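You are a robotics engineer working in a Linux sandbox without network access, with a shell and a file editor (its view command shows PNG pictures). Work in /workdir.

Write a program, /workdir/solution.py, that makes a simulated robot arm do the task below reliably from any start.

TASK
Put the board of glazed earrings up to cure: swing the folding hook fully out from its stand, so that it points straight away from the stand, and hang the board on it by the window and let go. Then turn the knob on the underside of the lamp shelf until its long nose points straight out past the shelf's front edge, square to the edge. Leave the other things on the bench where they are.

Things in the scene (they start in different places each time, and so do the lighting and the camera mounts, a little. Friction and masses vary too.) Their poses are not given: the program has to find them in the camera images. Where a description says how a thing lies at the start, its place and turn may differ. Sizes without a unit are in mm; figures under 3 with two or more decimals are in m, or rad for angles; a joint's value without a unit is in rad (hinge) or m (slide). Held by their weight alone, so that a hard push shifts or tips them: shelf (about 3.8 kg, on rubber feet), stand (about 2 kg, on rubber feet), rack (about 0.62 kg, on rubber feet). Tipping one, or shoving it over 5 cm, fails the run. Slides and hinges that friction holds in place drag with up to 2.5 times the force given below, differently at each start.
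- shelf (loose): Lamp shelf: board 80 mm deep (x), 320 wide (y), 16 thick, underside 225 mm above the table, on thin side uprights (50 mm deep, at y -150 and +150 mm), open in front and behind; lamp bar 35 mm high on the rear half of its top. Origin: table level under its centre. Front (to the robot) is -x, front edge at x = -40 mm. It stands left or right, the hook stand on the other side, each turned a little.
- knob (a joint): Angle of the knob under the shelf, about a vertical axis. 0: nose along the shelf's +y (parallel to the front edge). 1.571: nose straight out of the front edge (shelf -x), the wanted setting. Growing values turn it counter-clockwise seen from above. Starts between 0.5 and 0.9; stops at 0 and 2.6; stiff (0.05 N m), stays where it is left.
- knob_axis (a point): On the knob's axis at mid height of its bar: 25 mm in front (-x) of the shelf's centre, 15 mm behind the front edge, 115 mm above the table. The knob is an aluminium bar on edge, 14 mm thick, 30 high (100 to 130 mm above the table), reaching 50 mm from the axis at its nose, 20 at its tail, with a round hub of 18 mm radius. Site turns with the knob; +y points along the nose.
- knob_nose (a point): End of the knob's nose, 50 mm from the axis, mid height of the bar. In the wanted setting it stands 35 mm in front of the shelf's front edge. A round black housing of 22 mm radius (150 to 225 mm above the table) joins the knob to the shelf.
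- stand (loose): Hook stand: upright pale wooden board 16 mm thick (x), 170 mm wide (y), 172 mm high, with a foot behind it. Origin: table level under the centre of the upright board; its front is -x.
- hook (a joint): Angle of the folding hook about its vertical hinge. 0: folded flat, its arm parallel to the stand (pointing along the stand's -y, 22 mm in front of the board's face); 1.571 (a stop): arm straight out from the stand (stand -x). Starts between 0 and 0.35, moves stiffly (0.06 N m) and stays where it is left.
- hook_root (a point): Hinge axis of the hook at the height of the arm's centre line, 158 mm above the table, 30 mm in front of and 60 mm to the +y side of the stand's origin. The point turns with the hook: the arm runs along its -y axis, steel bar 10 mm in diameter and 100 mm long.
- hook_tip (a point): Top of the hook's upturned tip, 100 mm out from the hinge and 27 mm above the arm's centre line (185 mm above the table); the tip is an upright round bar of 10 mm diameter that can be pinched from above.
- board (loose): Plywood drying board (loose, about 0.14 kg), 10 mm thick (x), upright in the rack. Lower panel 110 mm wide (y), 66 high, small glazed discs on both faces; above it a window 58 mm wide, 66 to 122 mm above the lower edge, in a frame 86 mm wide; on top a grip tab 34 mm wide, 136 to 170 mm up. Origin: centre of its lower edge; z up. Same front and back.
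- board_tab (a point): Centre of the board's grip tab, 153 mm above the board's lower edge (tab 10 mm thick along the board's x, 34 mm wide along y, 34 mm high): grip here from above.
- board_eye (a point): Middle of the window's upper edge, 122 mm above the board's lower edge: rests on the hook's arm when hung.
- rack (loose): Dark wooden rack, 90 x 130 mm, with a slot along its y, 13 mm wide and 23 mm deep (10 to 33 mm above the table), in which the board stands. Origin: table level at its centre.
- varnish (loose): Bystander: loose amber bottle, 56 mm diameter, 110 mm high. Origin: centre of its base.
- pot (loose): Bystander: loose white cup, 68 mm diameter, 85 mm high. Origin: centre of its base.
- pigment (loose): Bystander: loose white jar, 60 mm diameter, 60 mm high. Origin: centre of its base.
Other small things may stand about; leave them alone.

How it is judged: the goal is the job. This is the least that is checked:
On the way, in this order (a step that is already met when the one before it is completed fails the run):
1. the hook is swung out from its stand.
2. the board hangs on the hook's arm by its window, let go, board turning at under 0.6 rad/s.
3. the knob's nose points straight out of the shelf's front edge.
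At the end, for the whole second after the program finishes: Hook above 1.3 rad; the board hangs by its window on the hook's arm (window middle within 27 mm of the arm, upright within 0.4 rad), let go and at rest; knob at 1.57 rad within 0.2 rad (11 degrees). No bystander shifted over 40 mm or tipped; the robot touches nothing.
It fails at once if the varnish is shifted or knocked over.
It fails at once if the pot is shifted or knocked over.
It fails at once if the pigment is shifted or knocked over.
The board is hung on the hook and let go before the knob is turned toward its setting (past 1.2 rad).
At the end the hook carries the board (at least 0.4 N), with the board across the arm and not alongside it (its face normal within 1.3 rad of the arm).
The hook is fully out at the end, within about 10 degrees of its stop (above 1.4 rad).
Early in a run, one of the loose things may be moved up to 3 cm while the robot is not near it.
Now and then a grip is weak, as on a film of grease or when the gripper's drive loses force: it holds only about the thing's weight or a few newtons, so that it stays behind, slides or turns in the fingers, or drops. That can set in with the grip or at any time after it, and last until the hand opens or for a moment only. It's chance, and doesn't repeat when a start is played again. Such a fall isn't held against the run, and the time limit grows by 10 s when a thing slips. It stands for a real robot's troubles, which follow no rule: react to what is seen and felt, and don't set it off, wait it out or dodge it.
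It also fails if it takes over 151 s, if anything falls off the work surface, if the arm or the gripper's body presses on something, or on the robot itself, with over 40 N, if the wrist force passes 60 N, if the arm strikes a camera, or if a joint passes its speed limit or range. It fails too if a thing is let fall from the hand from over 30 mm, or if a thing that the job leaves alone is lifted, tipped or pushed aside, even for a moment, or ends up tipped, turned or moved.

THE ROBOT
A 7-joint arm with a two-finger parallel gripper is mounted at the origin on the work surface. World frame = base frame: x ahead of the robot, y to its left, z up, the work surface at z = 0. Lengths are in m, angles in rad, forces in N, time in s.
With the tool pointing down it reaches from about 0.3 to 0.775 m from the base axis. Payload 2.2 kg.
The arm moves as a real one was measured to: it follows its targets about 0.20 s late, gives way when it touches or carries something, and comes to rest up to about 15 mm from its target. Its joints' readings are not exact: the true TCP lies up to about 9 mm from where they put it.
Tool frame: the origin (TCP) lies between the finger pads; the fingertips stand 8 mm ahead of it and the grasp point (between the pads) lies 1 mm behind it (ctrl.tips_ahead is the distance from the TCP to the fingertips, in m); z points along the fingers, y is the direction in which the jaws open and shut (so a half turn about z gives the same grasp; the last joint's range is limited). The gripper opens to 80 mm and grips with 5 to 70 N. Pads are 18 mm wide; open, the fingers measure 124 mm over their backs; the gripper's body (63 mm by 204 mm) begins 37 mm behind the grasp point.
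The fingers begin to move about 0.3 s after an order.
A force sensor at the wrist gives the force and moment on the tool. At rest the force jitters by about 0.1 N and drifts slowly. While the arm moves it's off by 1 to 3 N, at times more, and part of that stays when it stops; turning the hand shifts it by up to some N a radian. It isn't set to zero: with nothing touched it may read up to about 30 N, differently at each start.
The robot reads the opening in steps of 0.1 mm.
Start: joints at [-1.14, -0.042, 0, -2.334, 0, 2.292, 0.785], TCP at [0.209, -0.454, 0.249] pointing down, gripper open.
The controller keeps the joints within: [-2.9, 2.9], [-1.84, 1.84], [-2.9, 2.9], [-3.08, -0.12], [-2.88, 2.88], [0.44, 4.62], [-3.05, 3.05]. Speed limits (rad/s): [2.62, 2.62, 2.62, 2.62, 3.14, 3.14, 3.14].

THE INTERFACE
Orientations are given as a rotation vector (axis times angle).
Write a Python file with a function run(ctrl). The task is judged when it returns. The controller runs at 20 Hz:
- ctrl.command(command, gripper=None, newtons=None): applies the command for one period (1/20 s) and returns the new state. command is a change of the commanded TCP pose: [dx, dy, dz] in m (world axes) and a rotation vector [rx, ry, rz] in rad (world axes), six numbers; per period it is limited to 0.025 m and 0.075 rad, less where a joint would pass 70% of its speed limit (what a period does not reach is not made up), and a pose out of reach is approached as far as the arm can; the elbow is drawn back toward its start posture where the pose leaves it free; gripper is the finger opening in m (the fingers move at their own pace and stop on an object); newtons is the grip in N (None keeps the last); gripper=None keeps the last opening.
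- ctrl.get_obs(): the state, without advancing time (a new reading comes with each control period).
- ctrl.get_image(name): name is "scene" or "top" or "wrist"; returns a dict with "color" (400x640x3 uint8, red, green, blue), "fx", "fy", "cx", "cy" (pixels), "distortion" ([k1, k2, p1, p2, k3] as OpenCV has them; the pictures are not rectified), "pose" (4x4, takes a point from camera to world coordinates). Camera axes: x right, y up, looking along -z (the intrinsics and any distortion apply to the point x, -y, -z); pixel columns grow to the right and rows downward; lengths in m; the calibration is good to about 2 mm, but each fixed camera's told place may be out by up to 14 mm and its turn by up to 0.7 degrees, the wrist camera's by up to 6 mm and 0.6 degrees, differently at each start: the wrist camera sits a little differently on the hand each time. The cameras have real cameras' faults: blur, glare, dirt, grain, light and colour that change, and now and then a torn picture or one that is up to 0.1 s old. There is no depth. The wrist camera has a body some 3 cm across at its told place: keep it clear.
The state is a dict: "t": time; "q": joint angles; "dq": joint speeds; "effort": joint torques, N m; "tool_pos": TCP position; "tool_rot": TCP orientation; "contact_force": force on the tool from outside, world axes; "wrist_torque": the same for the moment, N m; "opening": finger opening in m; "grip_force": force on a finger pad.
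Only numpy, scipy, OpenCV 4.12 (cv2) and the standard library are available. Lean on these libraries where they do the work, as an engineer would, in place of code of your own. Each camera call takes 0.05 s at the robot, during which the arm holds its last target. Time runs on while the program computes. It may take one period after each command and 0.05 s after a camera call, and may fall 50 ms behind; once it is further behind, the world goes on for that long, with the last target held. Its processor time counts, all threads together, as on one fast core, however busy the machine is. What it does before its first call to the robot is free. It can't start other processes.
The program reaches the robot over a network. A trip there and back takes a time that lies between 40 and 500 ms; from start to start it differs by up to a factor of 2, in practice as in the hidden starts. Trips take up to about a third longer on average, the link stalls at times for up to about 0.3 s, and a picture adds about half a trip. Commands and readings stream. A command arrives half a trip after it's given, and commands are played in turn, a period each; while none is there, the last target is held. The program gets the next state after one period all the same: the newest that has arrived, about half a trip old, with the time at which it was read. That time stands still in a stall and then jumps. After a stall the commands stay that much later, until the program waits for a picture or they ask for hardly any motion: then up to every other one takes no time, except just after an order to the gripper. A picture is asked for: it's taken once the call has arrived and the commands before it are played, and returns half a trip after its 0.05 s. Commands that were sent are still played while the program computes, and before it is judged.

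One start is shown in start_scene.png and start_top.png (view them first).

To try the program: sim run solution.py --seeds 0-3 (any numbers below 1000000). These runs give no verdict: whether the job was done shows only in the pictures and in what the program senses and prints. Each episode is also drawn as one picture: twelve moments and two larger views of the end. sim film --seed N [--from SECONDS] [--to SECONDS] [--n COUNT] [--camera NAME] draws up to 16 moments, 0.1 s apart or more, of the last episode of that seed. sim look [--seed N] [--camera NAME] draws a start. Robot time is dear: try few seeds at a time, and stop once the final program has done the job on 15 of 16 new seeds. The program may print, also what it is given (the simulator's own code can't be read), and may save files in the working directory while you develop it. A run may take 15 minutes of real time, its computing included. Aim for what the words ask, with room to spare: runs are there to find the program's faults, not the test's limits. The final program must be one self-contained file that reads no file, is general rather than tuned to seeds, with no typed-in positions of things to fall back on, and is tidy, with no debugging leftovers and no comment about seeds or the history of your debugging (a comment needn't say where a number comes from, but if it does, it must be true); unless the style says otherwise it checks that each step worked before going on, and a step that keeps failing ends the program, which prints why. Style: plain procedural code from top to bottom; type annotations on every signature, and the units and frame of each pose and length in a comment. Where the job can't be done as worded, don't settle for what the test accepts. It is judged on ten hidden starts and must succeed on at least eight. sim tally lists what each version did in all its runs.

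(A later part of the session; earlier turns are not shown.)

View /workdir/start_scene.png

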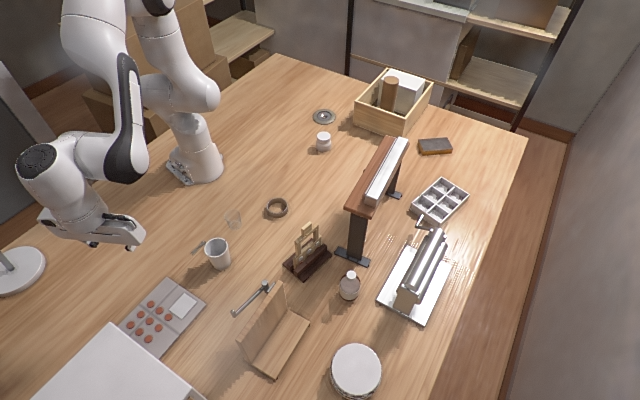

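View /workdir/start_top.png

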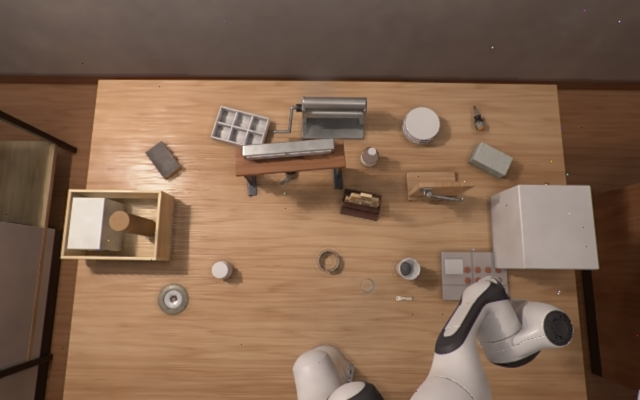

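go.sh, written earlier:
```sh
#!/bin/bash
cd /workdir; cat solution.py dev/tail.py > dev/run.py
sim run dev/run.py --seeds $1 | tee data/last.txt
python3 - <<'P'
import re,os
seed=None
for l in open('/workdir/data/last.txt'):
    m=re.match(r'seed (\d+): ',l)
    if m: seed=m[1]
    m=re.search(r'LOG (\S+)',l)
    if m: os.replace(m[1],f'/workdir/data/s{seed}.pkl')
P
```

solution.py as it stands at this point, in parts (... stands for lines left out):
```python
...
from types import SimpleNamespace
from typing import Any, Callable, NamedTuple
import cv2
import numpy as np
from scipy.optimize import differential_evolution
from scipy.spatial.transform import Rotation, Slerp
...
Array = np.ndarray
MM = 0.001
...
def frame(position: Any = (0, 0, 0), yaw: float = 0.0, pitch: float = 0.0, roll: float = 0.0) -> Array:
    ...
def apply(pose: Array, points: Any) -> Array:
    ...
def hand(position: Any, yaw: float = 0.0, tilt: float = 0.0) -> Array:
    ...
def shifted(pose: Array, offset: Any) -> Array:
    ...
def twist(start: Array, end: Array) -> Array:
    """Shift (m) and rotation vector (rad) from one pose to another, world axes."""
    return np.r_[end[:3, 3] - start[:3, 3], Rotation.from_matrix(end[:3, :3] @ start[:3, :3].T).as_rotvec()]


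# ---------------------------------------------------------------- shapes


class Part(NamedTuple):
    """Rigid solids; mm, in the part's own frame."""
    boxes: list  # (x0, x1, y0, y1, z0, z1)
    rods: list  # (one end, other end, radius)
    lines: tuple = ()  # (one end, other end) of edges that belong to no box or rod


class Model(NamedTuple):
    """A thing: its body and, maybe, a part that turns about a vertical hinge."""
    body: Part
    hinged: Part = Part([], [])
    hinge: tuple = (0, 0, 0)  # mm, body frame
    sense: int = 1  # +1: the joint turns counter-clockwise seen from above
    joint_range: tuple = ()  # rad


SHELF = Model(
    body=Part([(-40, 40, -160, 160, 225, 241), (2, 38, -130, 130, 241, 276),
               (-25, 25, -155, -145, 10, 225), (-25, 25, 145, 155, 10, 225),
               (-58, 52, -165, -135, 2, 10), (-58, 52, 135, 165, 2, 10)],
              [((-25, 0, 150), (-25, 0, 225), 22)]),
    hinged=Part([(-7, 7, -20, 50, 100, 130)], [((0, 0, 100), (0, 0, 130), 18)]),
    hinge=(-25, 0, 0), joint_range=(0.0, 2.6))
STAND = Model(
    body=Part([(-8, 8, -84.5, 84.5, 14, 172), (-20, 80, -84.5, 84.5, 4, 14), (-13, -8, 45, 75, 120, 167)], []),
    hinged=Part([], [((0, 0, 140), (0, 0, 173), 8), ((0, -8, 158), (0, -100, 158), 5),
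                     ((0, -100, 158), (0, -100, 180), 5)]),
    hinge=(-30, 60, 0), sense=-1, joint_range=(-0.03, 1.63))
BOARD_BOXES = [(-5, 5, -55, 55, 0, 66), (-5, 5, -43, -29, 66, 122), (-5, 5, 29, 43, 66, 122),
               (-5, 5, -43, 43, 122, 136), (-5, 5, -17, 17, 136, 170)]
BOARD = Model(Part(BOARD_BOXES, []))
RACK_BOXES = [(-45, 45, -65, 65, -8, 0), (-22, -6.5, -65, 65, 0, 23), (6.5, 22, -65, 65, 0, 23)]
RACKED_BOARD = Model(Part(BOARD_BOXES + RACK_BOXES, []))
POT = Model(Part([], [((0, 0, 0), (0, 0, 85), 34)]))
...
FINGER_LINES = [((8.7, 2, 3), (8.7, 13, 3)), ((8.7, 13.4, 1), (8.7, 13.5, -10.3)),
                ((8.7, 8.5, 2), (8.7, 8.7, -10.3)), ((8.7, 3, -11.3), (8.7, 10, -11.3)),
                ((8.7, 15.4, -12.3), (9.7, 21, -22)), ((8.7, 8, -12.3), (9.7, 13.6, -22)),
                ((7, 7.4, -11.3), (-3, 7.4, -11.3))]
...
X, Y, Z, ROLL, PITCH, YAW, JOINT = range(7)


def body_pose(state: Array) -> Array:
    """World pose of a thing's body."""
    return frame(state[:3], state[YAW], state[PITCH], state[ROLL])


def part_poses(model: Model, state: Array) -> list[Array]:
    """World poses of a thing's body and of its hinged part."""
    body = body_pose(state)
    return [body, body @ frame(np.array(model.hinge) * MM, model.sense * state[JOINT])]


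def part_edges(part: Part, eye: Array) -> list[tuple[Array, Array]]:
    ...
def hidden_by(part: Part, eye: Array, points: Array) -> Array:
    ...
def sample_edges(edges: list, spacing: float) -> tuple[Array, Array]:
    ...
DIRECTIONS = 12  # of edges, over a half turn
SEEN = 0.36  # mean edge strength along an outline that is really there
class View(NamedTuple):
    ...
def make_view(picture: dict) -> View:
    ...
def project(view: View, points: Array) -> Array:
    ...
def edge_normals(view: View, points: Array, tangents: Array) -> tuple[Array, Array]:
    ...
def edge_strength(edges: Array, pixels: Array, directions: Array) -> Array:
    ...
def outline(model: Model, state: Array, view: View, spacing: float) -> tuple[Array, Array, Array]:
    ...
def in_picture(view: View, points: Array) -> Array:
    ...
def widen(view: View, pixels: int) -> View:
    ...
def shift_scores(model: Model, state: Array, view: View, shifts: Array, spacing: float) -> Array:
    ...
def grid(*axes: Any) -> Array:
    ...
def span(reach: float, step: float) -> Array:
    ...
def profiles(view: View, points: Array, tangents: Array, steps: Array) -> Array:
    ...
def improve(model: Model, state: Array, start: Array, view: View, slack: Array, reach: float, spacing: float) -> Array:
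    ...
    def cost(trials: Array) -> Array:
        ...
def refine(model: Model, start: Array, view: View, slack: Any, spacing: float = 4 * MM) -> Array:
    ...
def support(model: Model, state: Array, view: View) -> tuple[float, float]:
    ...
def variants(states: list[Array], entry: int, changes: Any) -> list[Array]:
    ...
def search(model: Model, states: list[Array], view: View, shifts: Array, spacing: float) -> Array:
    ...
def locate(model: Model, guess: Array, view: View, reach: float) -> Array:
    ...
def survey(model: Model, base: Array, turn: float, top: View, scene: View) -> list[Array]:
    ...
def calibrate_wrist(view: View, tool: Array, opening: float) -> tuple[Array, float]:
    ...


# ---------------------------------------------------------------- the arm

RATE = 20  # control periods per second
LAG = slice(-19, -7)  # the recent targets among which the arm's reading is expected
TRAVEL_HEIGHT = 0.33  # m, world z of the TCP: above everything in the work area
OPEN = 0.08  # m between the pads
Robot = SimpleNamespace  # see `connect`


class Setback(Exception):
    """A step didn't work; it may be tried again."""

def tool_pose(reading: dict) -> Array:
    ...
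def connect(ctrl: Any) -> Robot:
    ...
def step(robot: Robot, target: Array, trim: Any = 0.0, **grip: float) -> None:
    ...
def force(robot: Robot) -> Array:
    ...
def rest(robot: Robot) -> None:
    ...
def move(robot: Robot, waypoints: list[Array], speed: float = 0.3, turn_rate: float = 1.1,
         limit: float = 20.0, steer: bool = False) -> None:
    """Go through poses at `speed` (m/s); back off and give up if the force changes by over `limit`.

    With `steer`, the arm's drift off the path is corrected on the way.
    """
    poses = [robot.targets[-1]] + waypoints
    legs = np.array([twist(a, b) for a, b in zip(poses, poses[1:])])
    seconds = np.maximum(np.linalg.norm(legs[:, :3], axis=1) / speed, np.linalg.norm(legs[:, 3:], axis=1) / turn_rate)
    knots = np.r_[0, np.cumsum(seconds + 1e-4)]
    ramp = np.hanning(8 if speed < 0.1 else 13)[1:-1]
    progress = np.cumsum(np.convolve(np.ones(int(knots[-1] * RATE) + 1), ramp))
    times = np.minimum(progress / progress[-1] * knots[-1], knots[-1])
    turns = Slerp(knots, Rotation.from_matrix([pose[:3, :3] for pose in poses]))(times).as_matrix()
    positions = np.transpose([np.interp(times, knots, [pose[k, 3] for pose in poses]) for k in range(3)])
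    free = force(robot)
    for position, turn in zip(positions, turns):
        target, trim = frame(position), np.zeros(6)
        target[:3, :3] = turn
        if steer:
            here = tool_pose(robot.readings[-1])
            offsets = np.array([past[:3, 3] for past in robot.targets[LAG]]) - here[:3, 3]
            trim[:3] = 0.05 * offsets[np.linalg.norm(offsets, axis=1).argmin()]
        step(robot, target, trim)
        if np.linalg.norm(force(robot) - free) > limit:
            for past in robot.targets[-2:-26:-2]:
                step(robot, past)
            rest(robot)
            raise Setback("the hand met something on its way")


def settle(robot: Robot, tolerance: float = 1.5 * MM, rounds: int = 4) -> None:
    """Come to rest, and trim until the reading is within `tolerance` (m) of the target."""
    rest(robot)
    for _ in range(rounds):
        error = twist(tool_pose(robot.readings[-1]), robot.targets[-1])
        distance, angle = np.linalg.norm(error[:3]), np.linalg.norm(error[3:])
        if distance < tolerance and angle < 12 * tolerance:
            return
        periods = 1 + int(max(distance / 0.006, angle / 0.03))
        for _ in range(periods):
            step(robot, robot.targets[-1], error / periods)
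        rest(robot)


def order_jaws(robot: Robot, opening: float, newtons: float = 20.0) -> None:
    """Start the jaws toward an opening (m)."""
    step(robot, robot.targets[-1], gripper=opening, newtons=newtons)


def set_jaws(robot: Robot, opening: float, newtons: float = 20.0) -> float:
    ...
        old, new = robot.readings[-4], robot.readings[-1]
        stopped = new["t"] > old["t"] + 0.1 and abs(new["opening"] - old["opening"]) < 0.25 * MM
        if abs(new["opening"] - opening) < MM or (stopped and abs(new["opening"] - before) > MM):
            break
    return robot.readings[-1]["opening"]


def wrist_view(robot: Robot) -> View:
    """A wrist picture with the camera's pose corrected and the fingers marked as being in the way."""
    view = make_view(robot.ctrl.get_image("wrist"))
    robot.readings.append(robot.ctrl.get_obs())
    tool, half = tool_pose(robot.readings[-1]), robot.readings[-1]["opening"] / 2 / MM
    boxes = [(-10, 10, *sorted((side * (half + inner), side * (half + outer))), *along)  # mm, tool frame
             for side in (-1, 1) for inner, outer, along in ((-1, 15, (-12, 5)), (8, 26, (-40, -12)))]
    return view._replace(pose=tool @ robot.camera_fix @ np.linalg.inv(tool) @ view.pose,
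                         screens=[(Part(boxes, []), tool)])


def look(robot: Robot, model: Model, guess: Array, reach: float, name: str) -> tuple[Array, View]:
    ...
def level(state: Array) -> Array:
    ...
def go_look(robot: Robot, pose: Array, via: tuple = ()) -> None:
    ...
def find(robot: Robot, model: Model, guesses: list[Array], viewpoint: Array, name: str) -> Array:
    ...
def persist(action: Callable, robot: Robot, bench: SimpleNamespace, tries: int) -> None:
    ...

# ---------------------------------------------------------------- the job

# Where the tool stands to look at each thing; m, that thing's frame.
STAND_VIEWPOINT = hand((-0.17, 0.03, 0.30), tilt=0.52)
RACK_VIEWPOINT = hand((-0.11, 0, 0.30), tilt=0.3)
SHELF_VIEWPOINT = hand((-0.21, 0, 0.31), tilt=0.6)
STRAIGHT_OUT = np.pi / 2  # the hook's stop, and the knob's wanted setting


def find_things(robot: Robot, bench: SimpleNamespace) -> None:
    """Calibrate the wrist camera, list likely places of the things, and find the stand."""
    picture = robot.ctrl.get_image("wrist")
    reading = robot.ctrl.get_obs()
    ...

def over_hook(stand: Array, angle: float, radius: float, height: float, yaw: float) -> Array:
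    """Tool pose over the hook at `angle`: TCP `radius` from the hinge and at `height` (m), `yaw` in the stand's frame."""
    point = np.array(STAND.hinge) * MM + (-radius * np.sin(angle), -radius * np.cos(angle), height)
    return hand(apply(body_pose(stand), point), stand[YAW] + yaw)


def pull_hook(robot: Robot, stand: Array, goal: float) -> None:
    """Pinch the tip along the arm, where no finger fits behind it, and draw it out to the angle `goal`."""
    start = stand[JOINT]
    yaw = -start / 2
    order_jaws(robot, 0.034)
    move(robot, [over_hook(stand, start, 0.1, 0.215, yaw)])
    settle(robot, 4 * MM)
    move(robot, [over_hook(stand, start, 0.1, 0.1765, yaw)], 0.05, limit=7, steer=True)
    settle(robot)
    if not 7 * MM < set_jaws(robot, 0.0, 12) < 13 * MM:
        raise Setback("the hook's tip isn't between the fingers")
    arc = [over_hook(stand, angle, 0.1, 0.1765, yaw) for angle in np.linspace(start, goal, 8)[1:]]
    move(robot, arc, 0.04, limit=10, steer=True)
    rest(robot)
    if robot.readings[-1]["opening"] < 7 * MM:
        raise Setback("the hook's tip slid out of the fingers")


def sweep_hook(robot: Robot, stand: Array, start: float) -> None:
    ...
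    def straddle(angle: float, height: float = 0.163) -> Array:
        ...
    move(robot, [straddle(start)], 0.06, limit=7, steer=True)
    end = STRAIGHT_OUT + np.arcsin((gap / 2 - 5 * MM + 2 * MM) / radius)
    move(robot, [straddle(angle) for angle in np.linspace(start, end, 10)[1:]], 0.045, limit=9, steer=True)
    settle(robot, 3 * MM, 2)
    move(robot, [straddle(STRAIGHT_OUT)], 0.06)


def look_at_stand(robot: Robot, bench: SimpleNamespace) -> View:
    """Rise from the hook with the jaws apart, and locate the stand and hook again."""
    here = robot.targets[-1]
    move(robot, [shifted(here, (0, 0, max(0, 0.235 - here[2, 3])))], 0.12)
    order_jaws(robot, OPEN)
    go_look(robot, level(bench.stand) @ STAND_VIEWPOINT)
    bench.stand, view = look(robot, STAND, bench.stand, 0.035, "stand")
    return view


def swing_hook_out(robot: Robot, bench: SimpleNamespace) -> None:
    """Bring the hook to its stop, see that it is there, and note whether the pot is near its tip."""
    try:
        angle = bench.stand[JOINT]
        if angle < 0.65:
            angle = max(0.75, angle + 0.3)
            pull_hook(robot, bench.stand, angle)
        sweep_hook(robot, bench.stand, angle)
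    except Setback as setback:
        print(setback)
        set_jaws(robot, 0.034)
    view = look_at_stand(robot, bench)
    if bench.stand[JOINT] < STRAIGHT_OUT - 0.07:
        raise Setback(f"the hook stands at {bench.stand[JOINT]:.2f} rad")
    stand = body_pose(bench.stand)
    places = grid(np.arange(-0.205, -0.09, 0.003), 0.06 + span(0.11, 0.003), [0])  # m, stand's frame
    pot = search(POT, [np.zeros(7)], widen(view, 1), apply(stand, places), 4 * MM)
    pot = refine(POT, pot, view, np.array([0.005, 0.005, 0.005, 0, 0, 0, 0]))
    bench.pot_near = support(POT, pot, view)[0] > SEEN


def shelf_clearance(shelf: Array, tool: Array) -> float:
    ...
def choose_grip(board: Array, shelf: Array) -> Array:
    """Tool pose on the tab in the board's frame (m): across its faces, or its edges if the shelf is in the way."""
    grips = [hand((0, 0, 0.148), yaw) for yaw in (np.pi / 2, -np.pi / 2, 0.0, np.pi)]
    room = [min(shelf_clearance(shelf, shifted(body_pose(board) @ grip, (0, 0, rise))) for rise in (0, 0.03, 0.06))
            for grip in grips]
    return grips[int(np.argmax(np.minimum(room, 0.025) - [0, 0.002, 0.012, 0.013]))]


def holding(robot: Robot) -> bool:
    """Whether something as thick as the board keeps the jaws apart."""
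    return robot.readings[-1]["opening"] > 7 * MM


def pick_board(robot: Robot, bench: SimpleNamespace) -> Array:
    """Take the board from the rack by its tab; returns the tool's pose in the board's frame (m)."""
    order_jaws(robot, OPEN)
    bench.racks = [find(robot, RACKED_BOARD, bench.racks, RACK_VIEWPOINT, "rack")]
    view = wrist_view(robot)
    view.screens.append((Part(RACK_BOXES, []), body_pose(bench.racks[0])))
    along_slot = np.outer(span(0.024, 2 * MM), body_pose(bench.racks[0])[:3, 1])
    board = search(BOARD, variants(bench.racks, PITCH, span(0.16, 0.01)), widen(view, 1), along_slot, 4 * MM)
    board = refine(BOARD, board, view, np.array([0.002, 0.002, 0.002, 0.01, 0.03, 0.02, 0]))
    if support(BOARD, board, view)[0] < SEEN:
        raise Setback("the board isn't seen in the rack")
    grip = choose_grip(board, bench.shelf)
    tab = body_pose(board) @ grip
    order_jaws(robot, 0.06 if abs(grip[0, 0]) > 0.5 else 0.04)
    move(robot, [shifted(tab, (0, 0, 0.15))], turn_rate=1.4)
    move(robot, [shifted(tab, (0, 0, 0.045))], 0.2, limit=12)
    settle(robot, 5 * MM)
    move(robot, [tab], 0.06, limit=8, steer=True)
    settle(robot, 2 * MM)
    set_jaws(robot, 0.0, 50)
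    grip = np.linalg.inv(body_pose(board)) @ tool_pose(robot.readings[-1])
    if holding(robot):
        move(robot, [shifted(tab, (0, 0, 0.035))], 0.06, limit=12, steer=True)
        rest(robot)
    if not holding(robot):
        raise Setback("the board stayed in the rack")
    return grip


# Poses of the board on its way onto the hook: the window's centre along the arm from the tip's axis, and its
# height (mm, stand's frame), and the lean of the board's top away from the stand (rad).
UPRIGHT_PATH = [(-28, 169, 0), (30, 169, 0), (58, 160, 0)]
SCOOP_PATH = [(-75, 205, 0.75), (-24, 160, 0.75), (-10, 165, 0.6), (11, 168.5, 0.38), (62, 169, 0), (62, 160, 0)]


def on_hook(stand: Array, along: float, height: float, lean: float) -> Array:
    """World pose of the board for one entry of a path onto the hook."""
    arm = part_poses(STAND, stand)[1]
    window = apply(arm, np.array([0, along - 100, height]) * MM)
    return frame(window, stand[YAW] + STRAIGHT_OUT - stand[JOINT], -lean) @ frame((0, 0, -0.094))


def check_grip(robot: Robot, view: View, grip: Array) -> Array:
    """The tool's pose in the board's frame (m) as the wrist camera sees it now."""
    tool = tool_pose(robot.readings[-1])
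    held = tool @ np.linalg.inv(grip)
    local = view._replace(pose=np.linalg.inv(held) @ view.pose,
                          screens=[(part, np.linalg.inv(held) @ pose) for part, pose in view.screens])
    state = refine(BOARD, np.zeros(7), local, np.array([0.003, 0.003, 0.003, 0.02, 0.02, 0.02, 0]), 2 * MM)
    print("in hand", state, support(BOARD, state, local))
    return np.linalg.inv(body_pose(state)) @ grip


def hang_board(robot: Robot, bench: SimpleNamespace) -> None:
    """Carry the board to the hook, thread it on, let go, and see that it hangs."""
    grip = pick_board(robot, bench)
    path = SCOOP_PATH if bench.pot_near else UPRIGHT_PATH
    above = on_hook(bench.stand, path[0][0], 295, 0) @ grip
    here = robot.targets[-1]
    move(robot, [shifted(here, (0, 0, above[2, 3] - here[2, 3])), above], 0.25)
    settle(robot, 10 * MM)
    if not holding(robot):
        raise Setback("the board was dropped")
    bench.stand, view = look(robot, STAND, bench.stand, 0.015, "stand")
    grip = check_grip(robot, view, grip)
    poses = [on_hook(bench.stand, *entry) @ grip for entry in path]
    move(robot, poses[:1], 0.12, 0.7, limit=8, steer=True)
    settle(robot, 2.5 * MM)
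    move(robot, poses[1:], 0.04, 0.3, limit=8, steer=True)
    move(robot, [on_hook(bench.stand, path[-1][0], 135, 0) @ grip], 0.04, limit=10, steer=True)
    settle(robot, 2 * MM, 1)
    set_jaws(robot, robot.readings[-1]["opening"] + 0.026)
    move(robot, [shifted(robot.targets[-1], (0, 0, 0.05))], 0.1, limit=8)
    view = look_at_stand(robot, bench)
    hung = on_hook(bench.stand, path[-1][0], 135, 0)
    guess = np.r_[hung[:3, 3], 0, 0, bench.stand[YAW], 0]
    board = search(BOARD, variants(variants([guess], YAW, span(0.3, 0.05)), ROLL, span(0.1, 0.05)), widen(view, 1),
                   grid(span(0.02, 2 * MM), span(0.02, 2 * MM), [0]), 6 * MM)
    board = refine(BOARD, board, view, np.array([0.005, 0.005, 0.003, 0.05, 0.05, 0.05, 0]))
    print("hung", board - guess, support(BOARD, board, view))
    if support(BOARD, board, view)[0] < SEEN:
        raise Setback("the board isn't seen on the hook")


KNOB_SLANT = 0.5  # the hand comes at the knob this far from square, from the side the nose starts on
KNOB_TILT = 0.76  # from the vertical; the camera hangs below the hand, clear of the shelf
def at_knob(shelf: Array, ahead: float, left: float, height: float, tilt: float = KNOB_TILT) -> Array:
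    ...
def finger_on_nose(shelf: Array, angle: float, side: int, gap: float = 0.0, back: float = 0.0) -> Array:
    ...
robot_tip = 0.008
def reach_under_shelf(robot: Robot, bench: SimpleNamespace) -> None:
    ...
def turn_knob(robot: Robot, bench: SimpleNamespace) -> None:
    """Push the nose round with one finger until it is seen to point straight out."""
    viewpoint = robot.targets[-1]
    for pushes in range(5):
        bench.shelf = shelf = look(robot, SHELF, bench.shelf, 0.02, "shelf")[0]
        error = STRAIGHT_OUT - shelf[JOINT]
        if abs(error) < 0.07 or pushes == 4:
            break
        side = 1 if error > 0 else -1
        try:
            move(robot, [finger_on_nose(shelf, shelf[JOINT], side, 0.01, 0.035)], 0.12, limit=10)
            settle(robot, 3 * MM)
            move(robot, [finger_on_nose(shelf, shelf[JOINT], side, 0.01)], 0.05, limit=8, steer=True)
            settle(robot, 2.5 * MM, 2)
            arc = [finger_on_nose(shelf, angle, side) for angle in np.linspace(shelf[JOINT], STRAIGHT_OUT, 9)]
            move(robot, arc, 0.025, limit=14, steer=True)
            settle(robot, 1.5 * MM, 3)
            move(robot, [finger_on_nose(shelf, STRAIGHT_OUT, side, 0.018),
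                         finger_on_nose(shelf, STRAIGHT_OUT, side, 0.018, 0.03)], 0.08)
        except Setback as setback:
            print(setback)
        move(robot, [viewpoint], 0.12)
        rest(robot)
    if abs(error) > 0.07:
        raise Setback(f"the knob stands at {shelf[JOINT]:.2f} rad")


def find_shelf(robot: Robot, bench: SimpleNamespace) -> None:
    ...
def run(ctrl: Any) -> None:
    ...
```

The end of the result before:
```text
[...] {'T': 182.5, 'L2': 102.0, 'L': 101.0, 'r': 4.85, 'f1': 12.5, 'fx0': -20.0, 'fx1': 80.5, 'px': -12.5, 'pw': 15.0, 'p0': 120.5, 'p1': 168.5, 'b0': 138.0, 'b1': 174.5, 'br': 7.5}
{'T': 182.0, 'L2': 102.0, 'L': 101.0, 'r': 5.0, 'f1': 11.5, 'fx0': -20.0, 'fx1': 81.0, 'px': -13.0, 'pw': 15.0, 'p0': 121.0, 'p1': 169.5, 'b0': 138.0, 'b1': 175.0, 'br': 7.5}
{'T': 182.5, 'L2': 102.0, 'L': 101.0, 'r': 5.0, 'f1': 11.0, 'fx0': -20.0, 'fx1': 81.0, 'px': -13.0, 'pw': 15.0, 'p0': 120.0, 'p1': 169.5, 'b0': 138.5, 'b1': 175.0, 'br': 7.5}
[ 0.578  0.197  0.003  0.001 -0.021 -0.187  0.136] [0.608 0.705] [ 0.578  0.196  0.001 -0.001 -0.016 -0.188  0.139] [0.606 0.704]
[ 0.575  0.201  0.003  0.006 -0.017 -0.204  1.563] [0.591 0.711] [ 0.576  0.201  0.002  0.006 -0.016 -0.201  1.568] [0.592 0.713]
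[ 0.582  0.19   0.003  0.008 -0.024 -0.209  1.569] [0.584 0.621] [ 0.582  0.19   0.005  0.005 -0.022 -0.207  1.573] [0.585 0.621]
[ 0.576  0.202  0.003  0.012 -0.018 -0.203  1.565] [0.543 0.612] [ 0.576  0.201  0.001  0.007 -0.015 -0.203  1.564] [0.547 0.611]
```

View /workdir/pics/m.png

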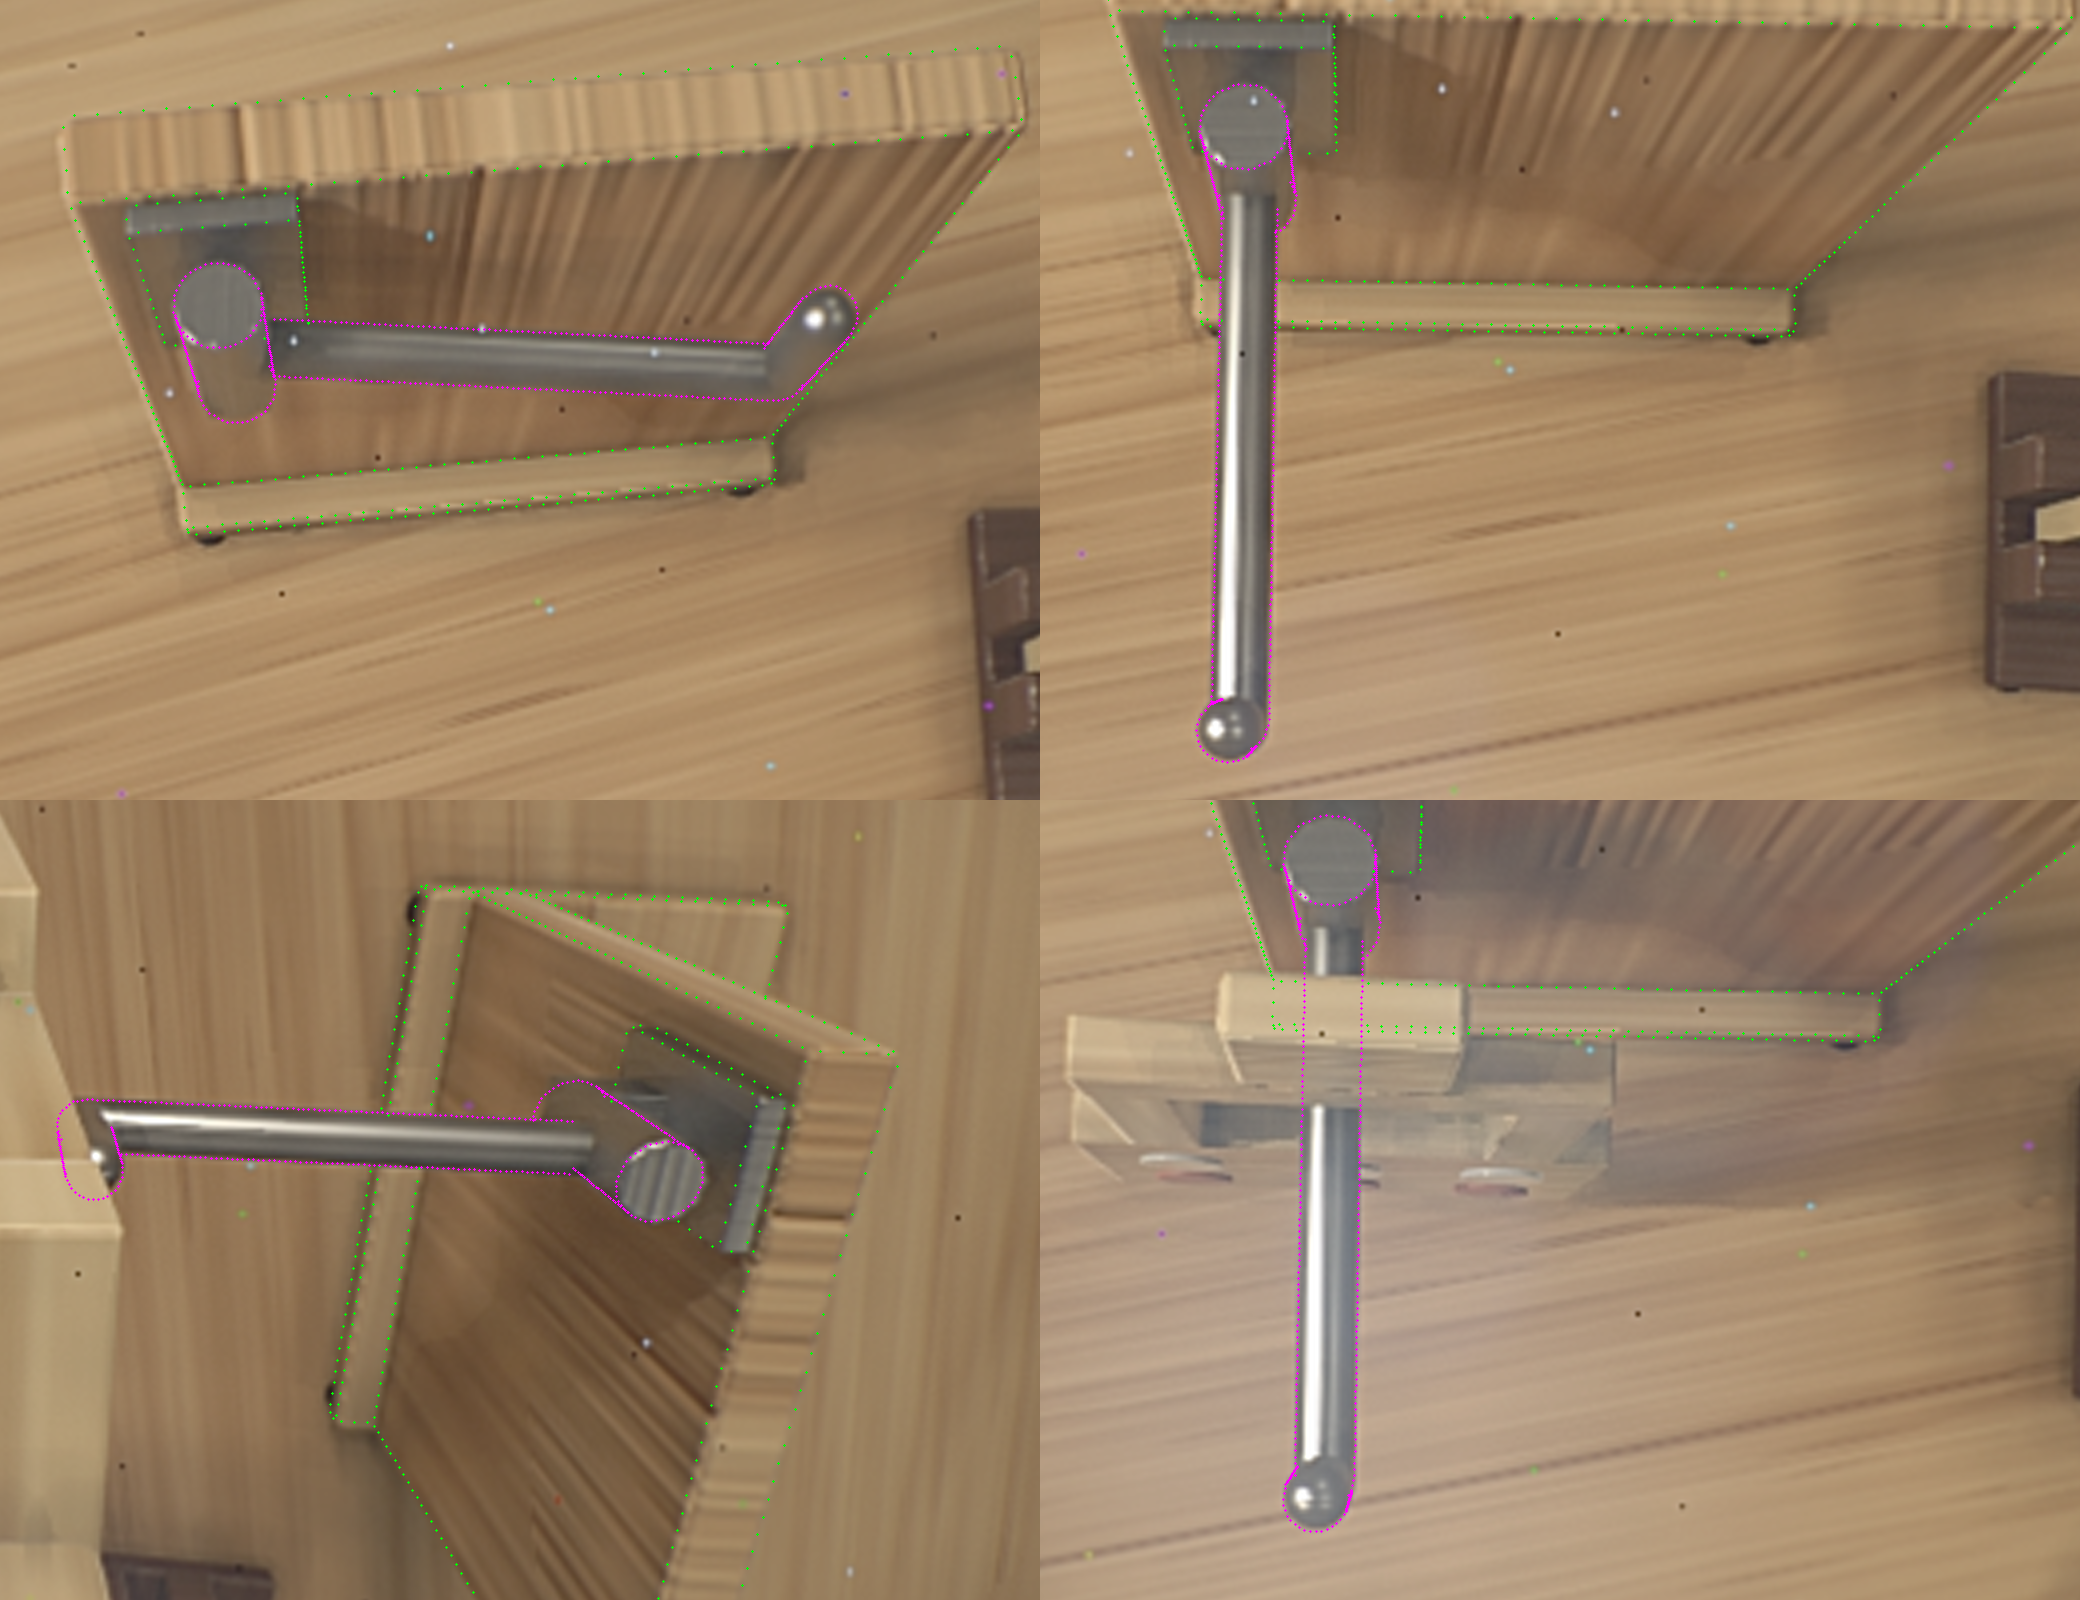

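```bash
cd /workdir; python3 - <<'E'
s=open('solution.py').read()
def rep(a,b,new):
    global s
    i=s.index(a);j=s.index(b,i);s=s[:i]+new+s[j:]
rep('STAND = Model(','    hinge=(-30','''STAND = Model(
    body=Part([(-8, 8, -84.5, 84.5, 12, 172), (-20, 80, -84.5, 84.5, 4, 12), (-13, -8, 45, 75, 120, 169)], []),
    hinged=Part([], [((0, 0, 139), (0, 0, 174), 7.5), ((0, -8, 158), (0, -100.5, 158), 5),
                     ((0, -100.5, 158), (0, -101, 182), 5)]),
''')
rep('def part_poses','def part_poses','''def state_of(pose: Array) -> Array:
    """State of a thing without a joint, from its world pose."""
    return np.r_[pose[:3, 3], Rotation.from_matrix(pose[:3, :3]).as_euler("ZYX")[::-1], 0]


''')
rep('def settle','def order_jaws','''def settle(robot: Robot, tolerance: float, rounds: int = 3, free: Array | None = None) -> None:
    """Come to rest, and trim until the reading is within `tolerance` (m) of the target.

    Given the force read while touching nothing, `free`, it doesn't trim against a contact.
    """
    rest(robot)
    for _ in range(rounds):
        error = twist(tool_pose(robot.readings[-1]), robot.targets[-1])
        if free is not None and (push := np.linalg.norm(force(robot) - free)) > TOUCH:
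            away = (force(robot) - free) / push
            error[:3] -= min(0.0, error[:3] @ away) * away
        distance, angle = np.linalg.norm(error[:3]), np.linalg.norm(error[3:])
        if distance < tolerance and angle < 12 * tolerance:
            return
        periods = 1 + int(max(distance / 0.006, angle / 0.03))
        for _ in range(periods):
            step(robot, robot.targets[-1], error / periods)
        rest(robot)


''')
s=s.replace('OPEN = 0.08 ','TOUCH = 2.5  # N: a change of the force that means contact\nOPEN = 0.08 ')
rep('def pull_hook','def look_at_stand','''def pull_hook(robot: Robot, bench: SimpleNamespace) -> float:
    """Pinch the tip along the arm, as no finger fits behind it, and draw it out; returns the angle reached."""
    yaw = -0.15 - bench.stand[JOINT] / 2
    order_jaws(robot, HOOK_GAP)
    move(robot, [over_hook(bench.stand, bench.stand[JOINT], 0.1, 0.215, yaw)])
    settle(robot, 5 * MM)
    bench.stand = stand = look(robot, STAND, bench.stand, 0.012, "stand")[0]
    start, height, free = stand[JOINT], 0.176, force(robot)
    move(robot, [over_hook(stand, start, 0.1, 0.2, yaw), over_hook(stand, start, 0.1, height, yaw)], 0.06,
         limit=7, steer=True)
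    settle(robot, 1.5 * MM, free=free)
    if force(robot)[Z] - free[Z] > TOUCH:
        height += 0.005  # a finger rests on the arm
        move(robot, [over_hook(stand, start, 0.1, height, yaw)], 0.04)
    if not 7 * MM < set_jaws(robot, 0.0, 12) < 13 * MM:
        raise Setback("the hook's tip isn't between the fingers")
    arc = [over_hook(stand, angle, 0.1, height, yaw) for angle in np.linspace(start, max(0.7, start + 0.3), 8)]
    move(robot, arc, 0.05, limit=10)
    rest(robot)
    if not holding(robot):
        raise Setback("the hook's tip slid out of the fingers")
    tip = apply(np.linalg.inv(body_pose(stand)), robot.readings[-1]["tool_pos"]) - np.array(STAND.hinge) * MM
    return float(np.arctan2(-tip[X], -tip[Y]))


def sweep_hook(robot: Robot, stand: Array, start: float) -> None:
    """Straddle the arm loosely, so that the stand isn't pulled, and sweep it from `start` to its stop."""
    radius = 0.085  # m

    def straddle(angle: float, height: float = 0.163) -> Array:
        return over_hook(stand, angle, radius, height, max(0.0, 1.3 - angle))

    set_jaws(robot, HOOK_GAP)
    here = robot.targets[-1]
    move(robot, [shifted(here, (0, 0, max(0, 0.2 - here[2, 3]))), straddle(start, 0.2)], 0.15, 1.3)
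    settle(robot, 5 * MM, 1)
    free = force(robot)
    move(robot, [straddle(start)], 0.06, limit=7, steer=True)
    end = STRAIGHT_OUT + np.arcsin((HOOK_GAP / 2 - 3 * MM) / radius)
    move(robot, [straddle(angle) for angle in np.linspace(start, end, 10)[1:]], 0.045, limit=9, steer=True)
    settle(robot, 2.5 * MM, 2, free)
    move(robot, [straddle(STRAIGHT_OUT)], 0.06)


''')
s=s.replace('''        if angle < 0.65:
            angle = max(0.75, angle + 0.3)
            pull_hook(robot, bench.stand, angle)
''','''        if angle < 0.55:
            angle = pull_hook(robot, bench)
''').replace("set_jaws(robot, 0.034)","set_jaws(robot, HOOK_GAP)")
s=s.replace("STRAIGHT_OUT = np.pi","HOOK_GAP = 0.034  # m between the pads while they stand either side of the hook\nSTRAIGHT_OUT = np.pi")
h='''def holding(robot: Robot) -> bool:
    """Whether something as thick as the board keeps the jaws apart."""
    return robot.readings[-1]["opening"] > 7 * MM


'''
s=s.replace(h,'').replace('def wrist_view',h.replace("the board keeps","the hook or the board keeps")+'def wrist_view')
s=s.replace("[(-28, 169, 0), (30, 169, 0), (58, 160, 0)]","[(-28, 169, 0), (25, 169, 0), (50, 158, 0)]").replace("(62, 169, 0), (62, 160, 0)]","(57, 169, 0), (57, 158, 0)]")
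rep('def check_grip','def hang_board','''def check_grip(robot: Robot, view: View, grip: Array) -> Array:
    """The tool's pose in the board's frame (m) as it is seen now: the board may have slid or turned."""
    tool = tool_pose(robot.readings[-1])
    turned = [state_of(tool @ frame(pitch=turn) @ np.linalg.inv(grip)) for turn in span(0.6, 0.04)]
    slides = grid(span(0.014, 0.002), [0], np.arange(-0.01, 0.03, 0.002)) @ tool[:3, :3].T
    guesses = state_of(tool @ np.linalg.inv(grip)), search(BOARD, turned, widen(view, 2), slides, 4 * MM)
    firm, slipped = (refine(BOARD, guess, view, [0.003] * 3 + [0.02] * 3 + [0], 2 * MM) for guess in guesses)
    board = slipped if support(BOARD, slipped, view)[0] > support(BOARD, firm, view)[0] + 0.04 else firm
    print("in hand", firm - guesses[0], support(BOARD, firm, view)[0], slipped - guesses[0], support(BOARD, slipped, view)[0])
    return np.linalg.inv(body_pose(board)) @ tool


''')
s=s.replace('''    bench.stand, view = look(robot, STAND, bench.stand, 0.015, "stand")
''','''    bench.stand, view = look(robot, STAND, bench.stand, 0.02, "stand")
''')
s=s.replace('''    move(robot, poses[1:], 0.04, 0.3''','''    free = force(robot)
    move(robot, poses[1:], 0.04, 0.3''')
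s=s.replace('''135, 0) @ grip], 0.04, limit=10, steer=True)
    settle(robot, 2 * MM, 1)
    set_jaws(robot, robot.readings[-1]["opening"] + 0.026)''','''135, 0) @ grip], 0.03, limit=10, steer=True)
    settle(robot, 2 * MM, 1, free)
    set_jaws(robot, robot.readings[-1]["opening"] + 0.018)''')
s=s.replace("settle(robot, 1.5 * MM, 3)\n            move(robot, [finger","settle(robot, 2 * MM)\n            move(robot, [finger")
open('solution.py','w').write(s)
E
dev/go.sh 1,3,15,5 2>&1 || true
```

```text
seed 1: stopped at 151.01 s: out of time (151.01 s, 15.59 s of it while the program computed)
  peaks (forces smoothed over 0.04 s; joint_speed as a share of its limit): {'wrist_N': 23.08, 'joint_speed': 0.5}
  printed:
      [7.5] STAND [ 0.543 -0.209  0.004 -0.016  0.    -0.044  0.086] [0.62  0.745]
    [7.5] pull_hook
      [10.6] STAND [ 0.544 -0.208  0.004 -0.026 -0.01  -0.049  0.063] [0.57  0.677]
    [17.6] sweep_hook
      [29.6] STAND [ 0.546 -0.208  0.004 -0.016 -0.014 -0.051  1.564] [0.611 0.725]
      [33.3] SHELF [ 0.521  0.325  0.006 -0.001 -0.005  0.653  0.688] [0.615 0.57 ]
    [33.3] hang_board
    [33.3] pick_board
      [37.5] RACKED_BOARD [ 0.463  0.079  0.015  0.011 -0.018 -0.263  0.03 ] [0.611 0.   ]
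      [51.3] STAND [ 0.549 -0.216  0.005 -0.022 -0.017 -0.048  1.57 ] [0.601 0.709]
    in hand [ 0.001 -0.001  0.002 -0.012  0.003  0.002  0.   ] 0.6516790896045919 [ 0.002  0.027 -0.027  0.164 -0.003  0.     0.   ] 0.5865450127180233
      [64.8] STAND [ 0.544 -0.209  0.003 -0.016 -0.012 -0.051  1.567] [0.573 0.638]
    hung [ 0.003  0.004  0.001  0.113 -0.01   0.019  0.   ] (0.517167219878934, 0.0)
    [64.8] reach_under_shelf
    [73.2] turn_knob
      [73.8] SHELF [ 0.532  0.331  0.007 -0.012 -0.007  0.652  0.634] [0.371 0.559]
    turn_knob: the shelf isn't seen where it was expected
    [90.8] turn_knob
      [93.8] SHELF [ 0.521  0.336  0.006 -0.007 -0.009  0.659  2.475] [0.47  0.377]
    the hand met something on its way
      [108.1] SHELF [ 0.536  0.334  0.001  0.016 -0.01   0.648  2.411] [0.404 0.521]
    the hand met something on its way
      [123.4] SHELF [ 0.516  0.331  0.008  0.019 -0.002  0.68   2.221] [0.566 0.579]
      [140.1] SHELF [0.516 0.331 0.009 0.008 0.    0.674 1.466] [0.58 0.49]
    LOG /workdir/data/r_24282562556.pkl
seed 3: ran (106.68 s, 9.31 s of it while the program computed)
  peaks (forces smoothed over 0.04 s; joint_speed as a share of its limit): {'wrist_N': 4.79, 'joint_speed': 0.47}
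  printed:
      [7.9] STAND [ 0.534 -0.366  0.002 -0.01   0.001 -0.156  0.238] [0.602 0.723]
    [7.9] pull_hook
      [11.3] STAND [ 0.536 -0.366  0.005 -0.024 -0.004 -0.151  0.237] [0.614 0.726]
    [18.0] sweep_hook
      [31.5] STAND [ 0.535 -0.366  0.003 -0.014 -0.003 -0.153  1.566] [0.598 0.735]
      [36.5] SHELF [ 0.581  0.241  0.006  0.016 -0.009 -0.242  0.778] [0.573 0.547]
    [36.5] hang_board
    [36.5] pick_board
      [41.3] RACKED_BOARD [ 0.553 -0.111  0.014 -0.021 -0.007  0.057 -0.013] [0.605 0.   ]
      [56.5] STAND [ 0.537 -0.375  0.005 -0.022 -0.004 -0.153  1.574] [0.618 0.719]
    in hand [ 0.001  0.001  0.001 -0.003 -0.006 -0.009  0.   ] 0.6195824503415992 [ 0.001  0.001  0.    -0.002 -0.006 -0.01   0.   ] 0.6201925547982035
      [76.0] STAND [ 0.535 -0.366  0.002 -0.017 -0.003 -0.156  1.561] [0.577 0.631]
    hung [ 0.004  0.002  0.     0.104 -0.005 -0.     0.   ] (0.502202686510588, 0.0)
    [76.0] reach_under_shelf
    [87.3] turn_knob
      [88.2] SHELF [ 0.577  0.243  0.005  0.025  0.003 -0.231  0.701] [0.575 0.432]
      [104.1] SHELF [ 0.591  0.233  0.     0.031  0.005 -0.269  1.64 ] [0.443 0.47 ]
    Done: hook at 1.56 rad, board hung, knob at 1.64 rad.
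    LOG /workdir/data/r_24211230888.pkl
seed 15: ran (86.78 s, 7.86 s of it while the program computed)
  peaks (forces smoothed over 0.04 s; joint_speed as a share of its limit): {'wrist_N': 8.84, 'joint_speed': 0.46}
  printed:
      [9.2] STAND [ 0.554  0.287  0.005  0.011 -0.015 -0.073  0.186] [0.611 0.701]
    [9.2] pull_hook
      [14.1] STAND [ 0.554  0.284  0.005  0.009 -0.01  -0.074  0.187] [0.595 0.704]
    [20.1] sweep_hook
      [32.3] STAND [ 0.552  0.291  0.002  0.019 -0.009 -0.07   1.567] [0.623 0.687]
      [36.6] SHELF [ 0.631 -0.125  0.002 -0.002  0.003  0.184  0.597] [0.596 0.57 ]
    [36.6] hang_board
    [36.6] pick_board
      [41.3] RACKED_BOARD [ 0.477 -0.098  0.012  0.018 -0.004 -0.005  0.021] [0.59 0.  ]
      [55.5] STAND [ 0.56   0.276  0.007 -0.003 -0.023 -0.082  1.57 ] [0.603 0.696]
    in hand [-0.    -0.003 -0.001  0.017 -0.009  0.001  0.   ] 0.580761264232879 [-0.002 -0.043 -0.015 -0.4   -0.006  0.003  0.   ] 0.6858517642312206
    hang_board: the hand met something on its way
    [61.9] hang_board
    [61.9] pick_board
      [65.5] RACKED_BOARD [ 0.477 -0.099  0.009  0.013 -0.041 -0.002  0.002] [0.508 0.   ]
    hang_board: the board stayed in the rack
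    [73.7] hang_board
    [73.7] pick_board
      [77.8] RACKED_BOARD [ 0.476 -0.1    0.01   0.005 -0.048 -0.003  0.01 ] [0.521 0.   ]
    hang_board: the board stayed in the rack
    Stopped: hang_board failed 3 times.
    LOG /workdir/data/r_24185506157.pkl
seed 5: stopped at 122.81 s: the arm or the gripper's body pressed on something with over 40 N (gripper body/arm wrist3 on knob_c0) (122.81 s, 10.6 s of it while the program computed)
  peaks (forces smoothed over 0.04 s; joint_speed as a share of its limit): {'wrist_N': 19.03, 'joint_speed': 0.45}
  printed:
      [8.1] STAND [ 0.537 -0.328  0.001 -0.023  0.002 -0.031  0.086] [0.552 0.697]
    [8.1] pull_hook
      [11.4] STAND [ 0.511 -0.316  0.007 -0.022  0.003 -0.051  0.053] [0.437 0.589]
    [18.2] sweep_hook
      [31.8] STAND [ 0.51  -0.315  0.003 -0.016 -0.007 -0.054  1.568] [0.635 0.696]
      [36.3] SHELF [ 0.603  0.26   0.006  0.006 -0.011  0.157  0.838] [0.618 0.55 ]
    [36.3] hang_board
    [36.3] pick_board
      [40.3] RACKED_BOARD [ 0.481  0.044  0.013 -0.005 -0.008  0.363  0.003] [0.637 0.   ]
      [55.2] STAND [ 0.513 -0.321  0.005 -0.018 -0.007 -0.05   1.574] [0.609 0.677]
    in hand [ 0.     0.002 -0.002 -0.005 -0.001 -0.001  0.   ] 0.5756255157234133 [ 0.     0.002 -0.002 -0.003 -0.001 -0.003  0.   ] 0.5760637031969174
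      [75.3] STAND [ 0.509 -0.316  0.002 -0.017 -0.005 -0.053  1.57 ] [0.636 0.661]
    hung [ 0.002  0.006  0.001  0.105 -0.    -0.004  0.   ] (0.5621175765991211, 0.0)
    [75.3] reach_under_shelf
    [83.5] turn_knob
      [84.2] SHELF [ 0.61   0.259 -0.     0.01  -0.011  0.145  0.819] [0.372 0.457]
      [99.7] SHELF [ 0.603  0.264  0.002  0.031 -0.004  0.143  1.814] [0.432 0.488]
      [111.9] SHELF [ 0.621  0.256 -0.006  0.026  0.003  0.102  1.642] [0.402 0.515]
    LOG /workdir/data/r_24238313166.pkl
seed 1 drawn, picture: /workdir/pics/film_34_1.png
seed 3 drawn, picture: /workdir/pics/film_34_3.png
seed 5 drawn, picture: /workdir/pics/film_34_5.png
seed 15 drawn, picture: /workdir/pics/film_34_15.png
4 run
```

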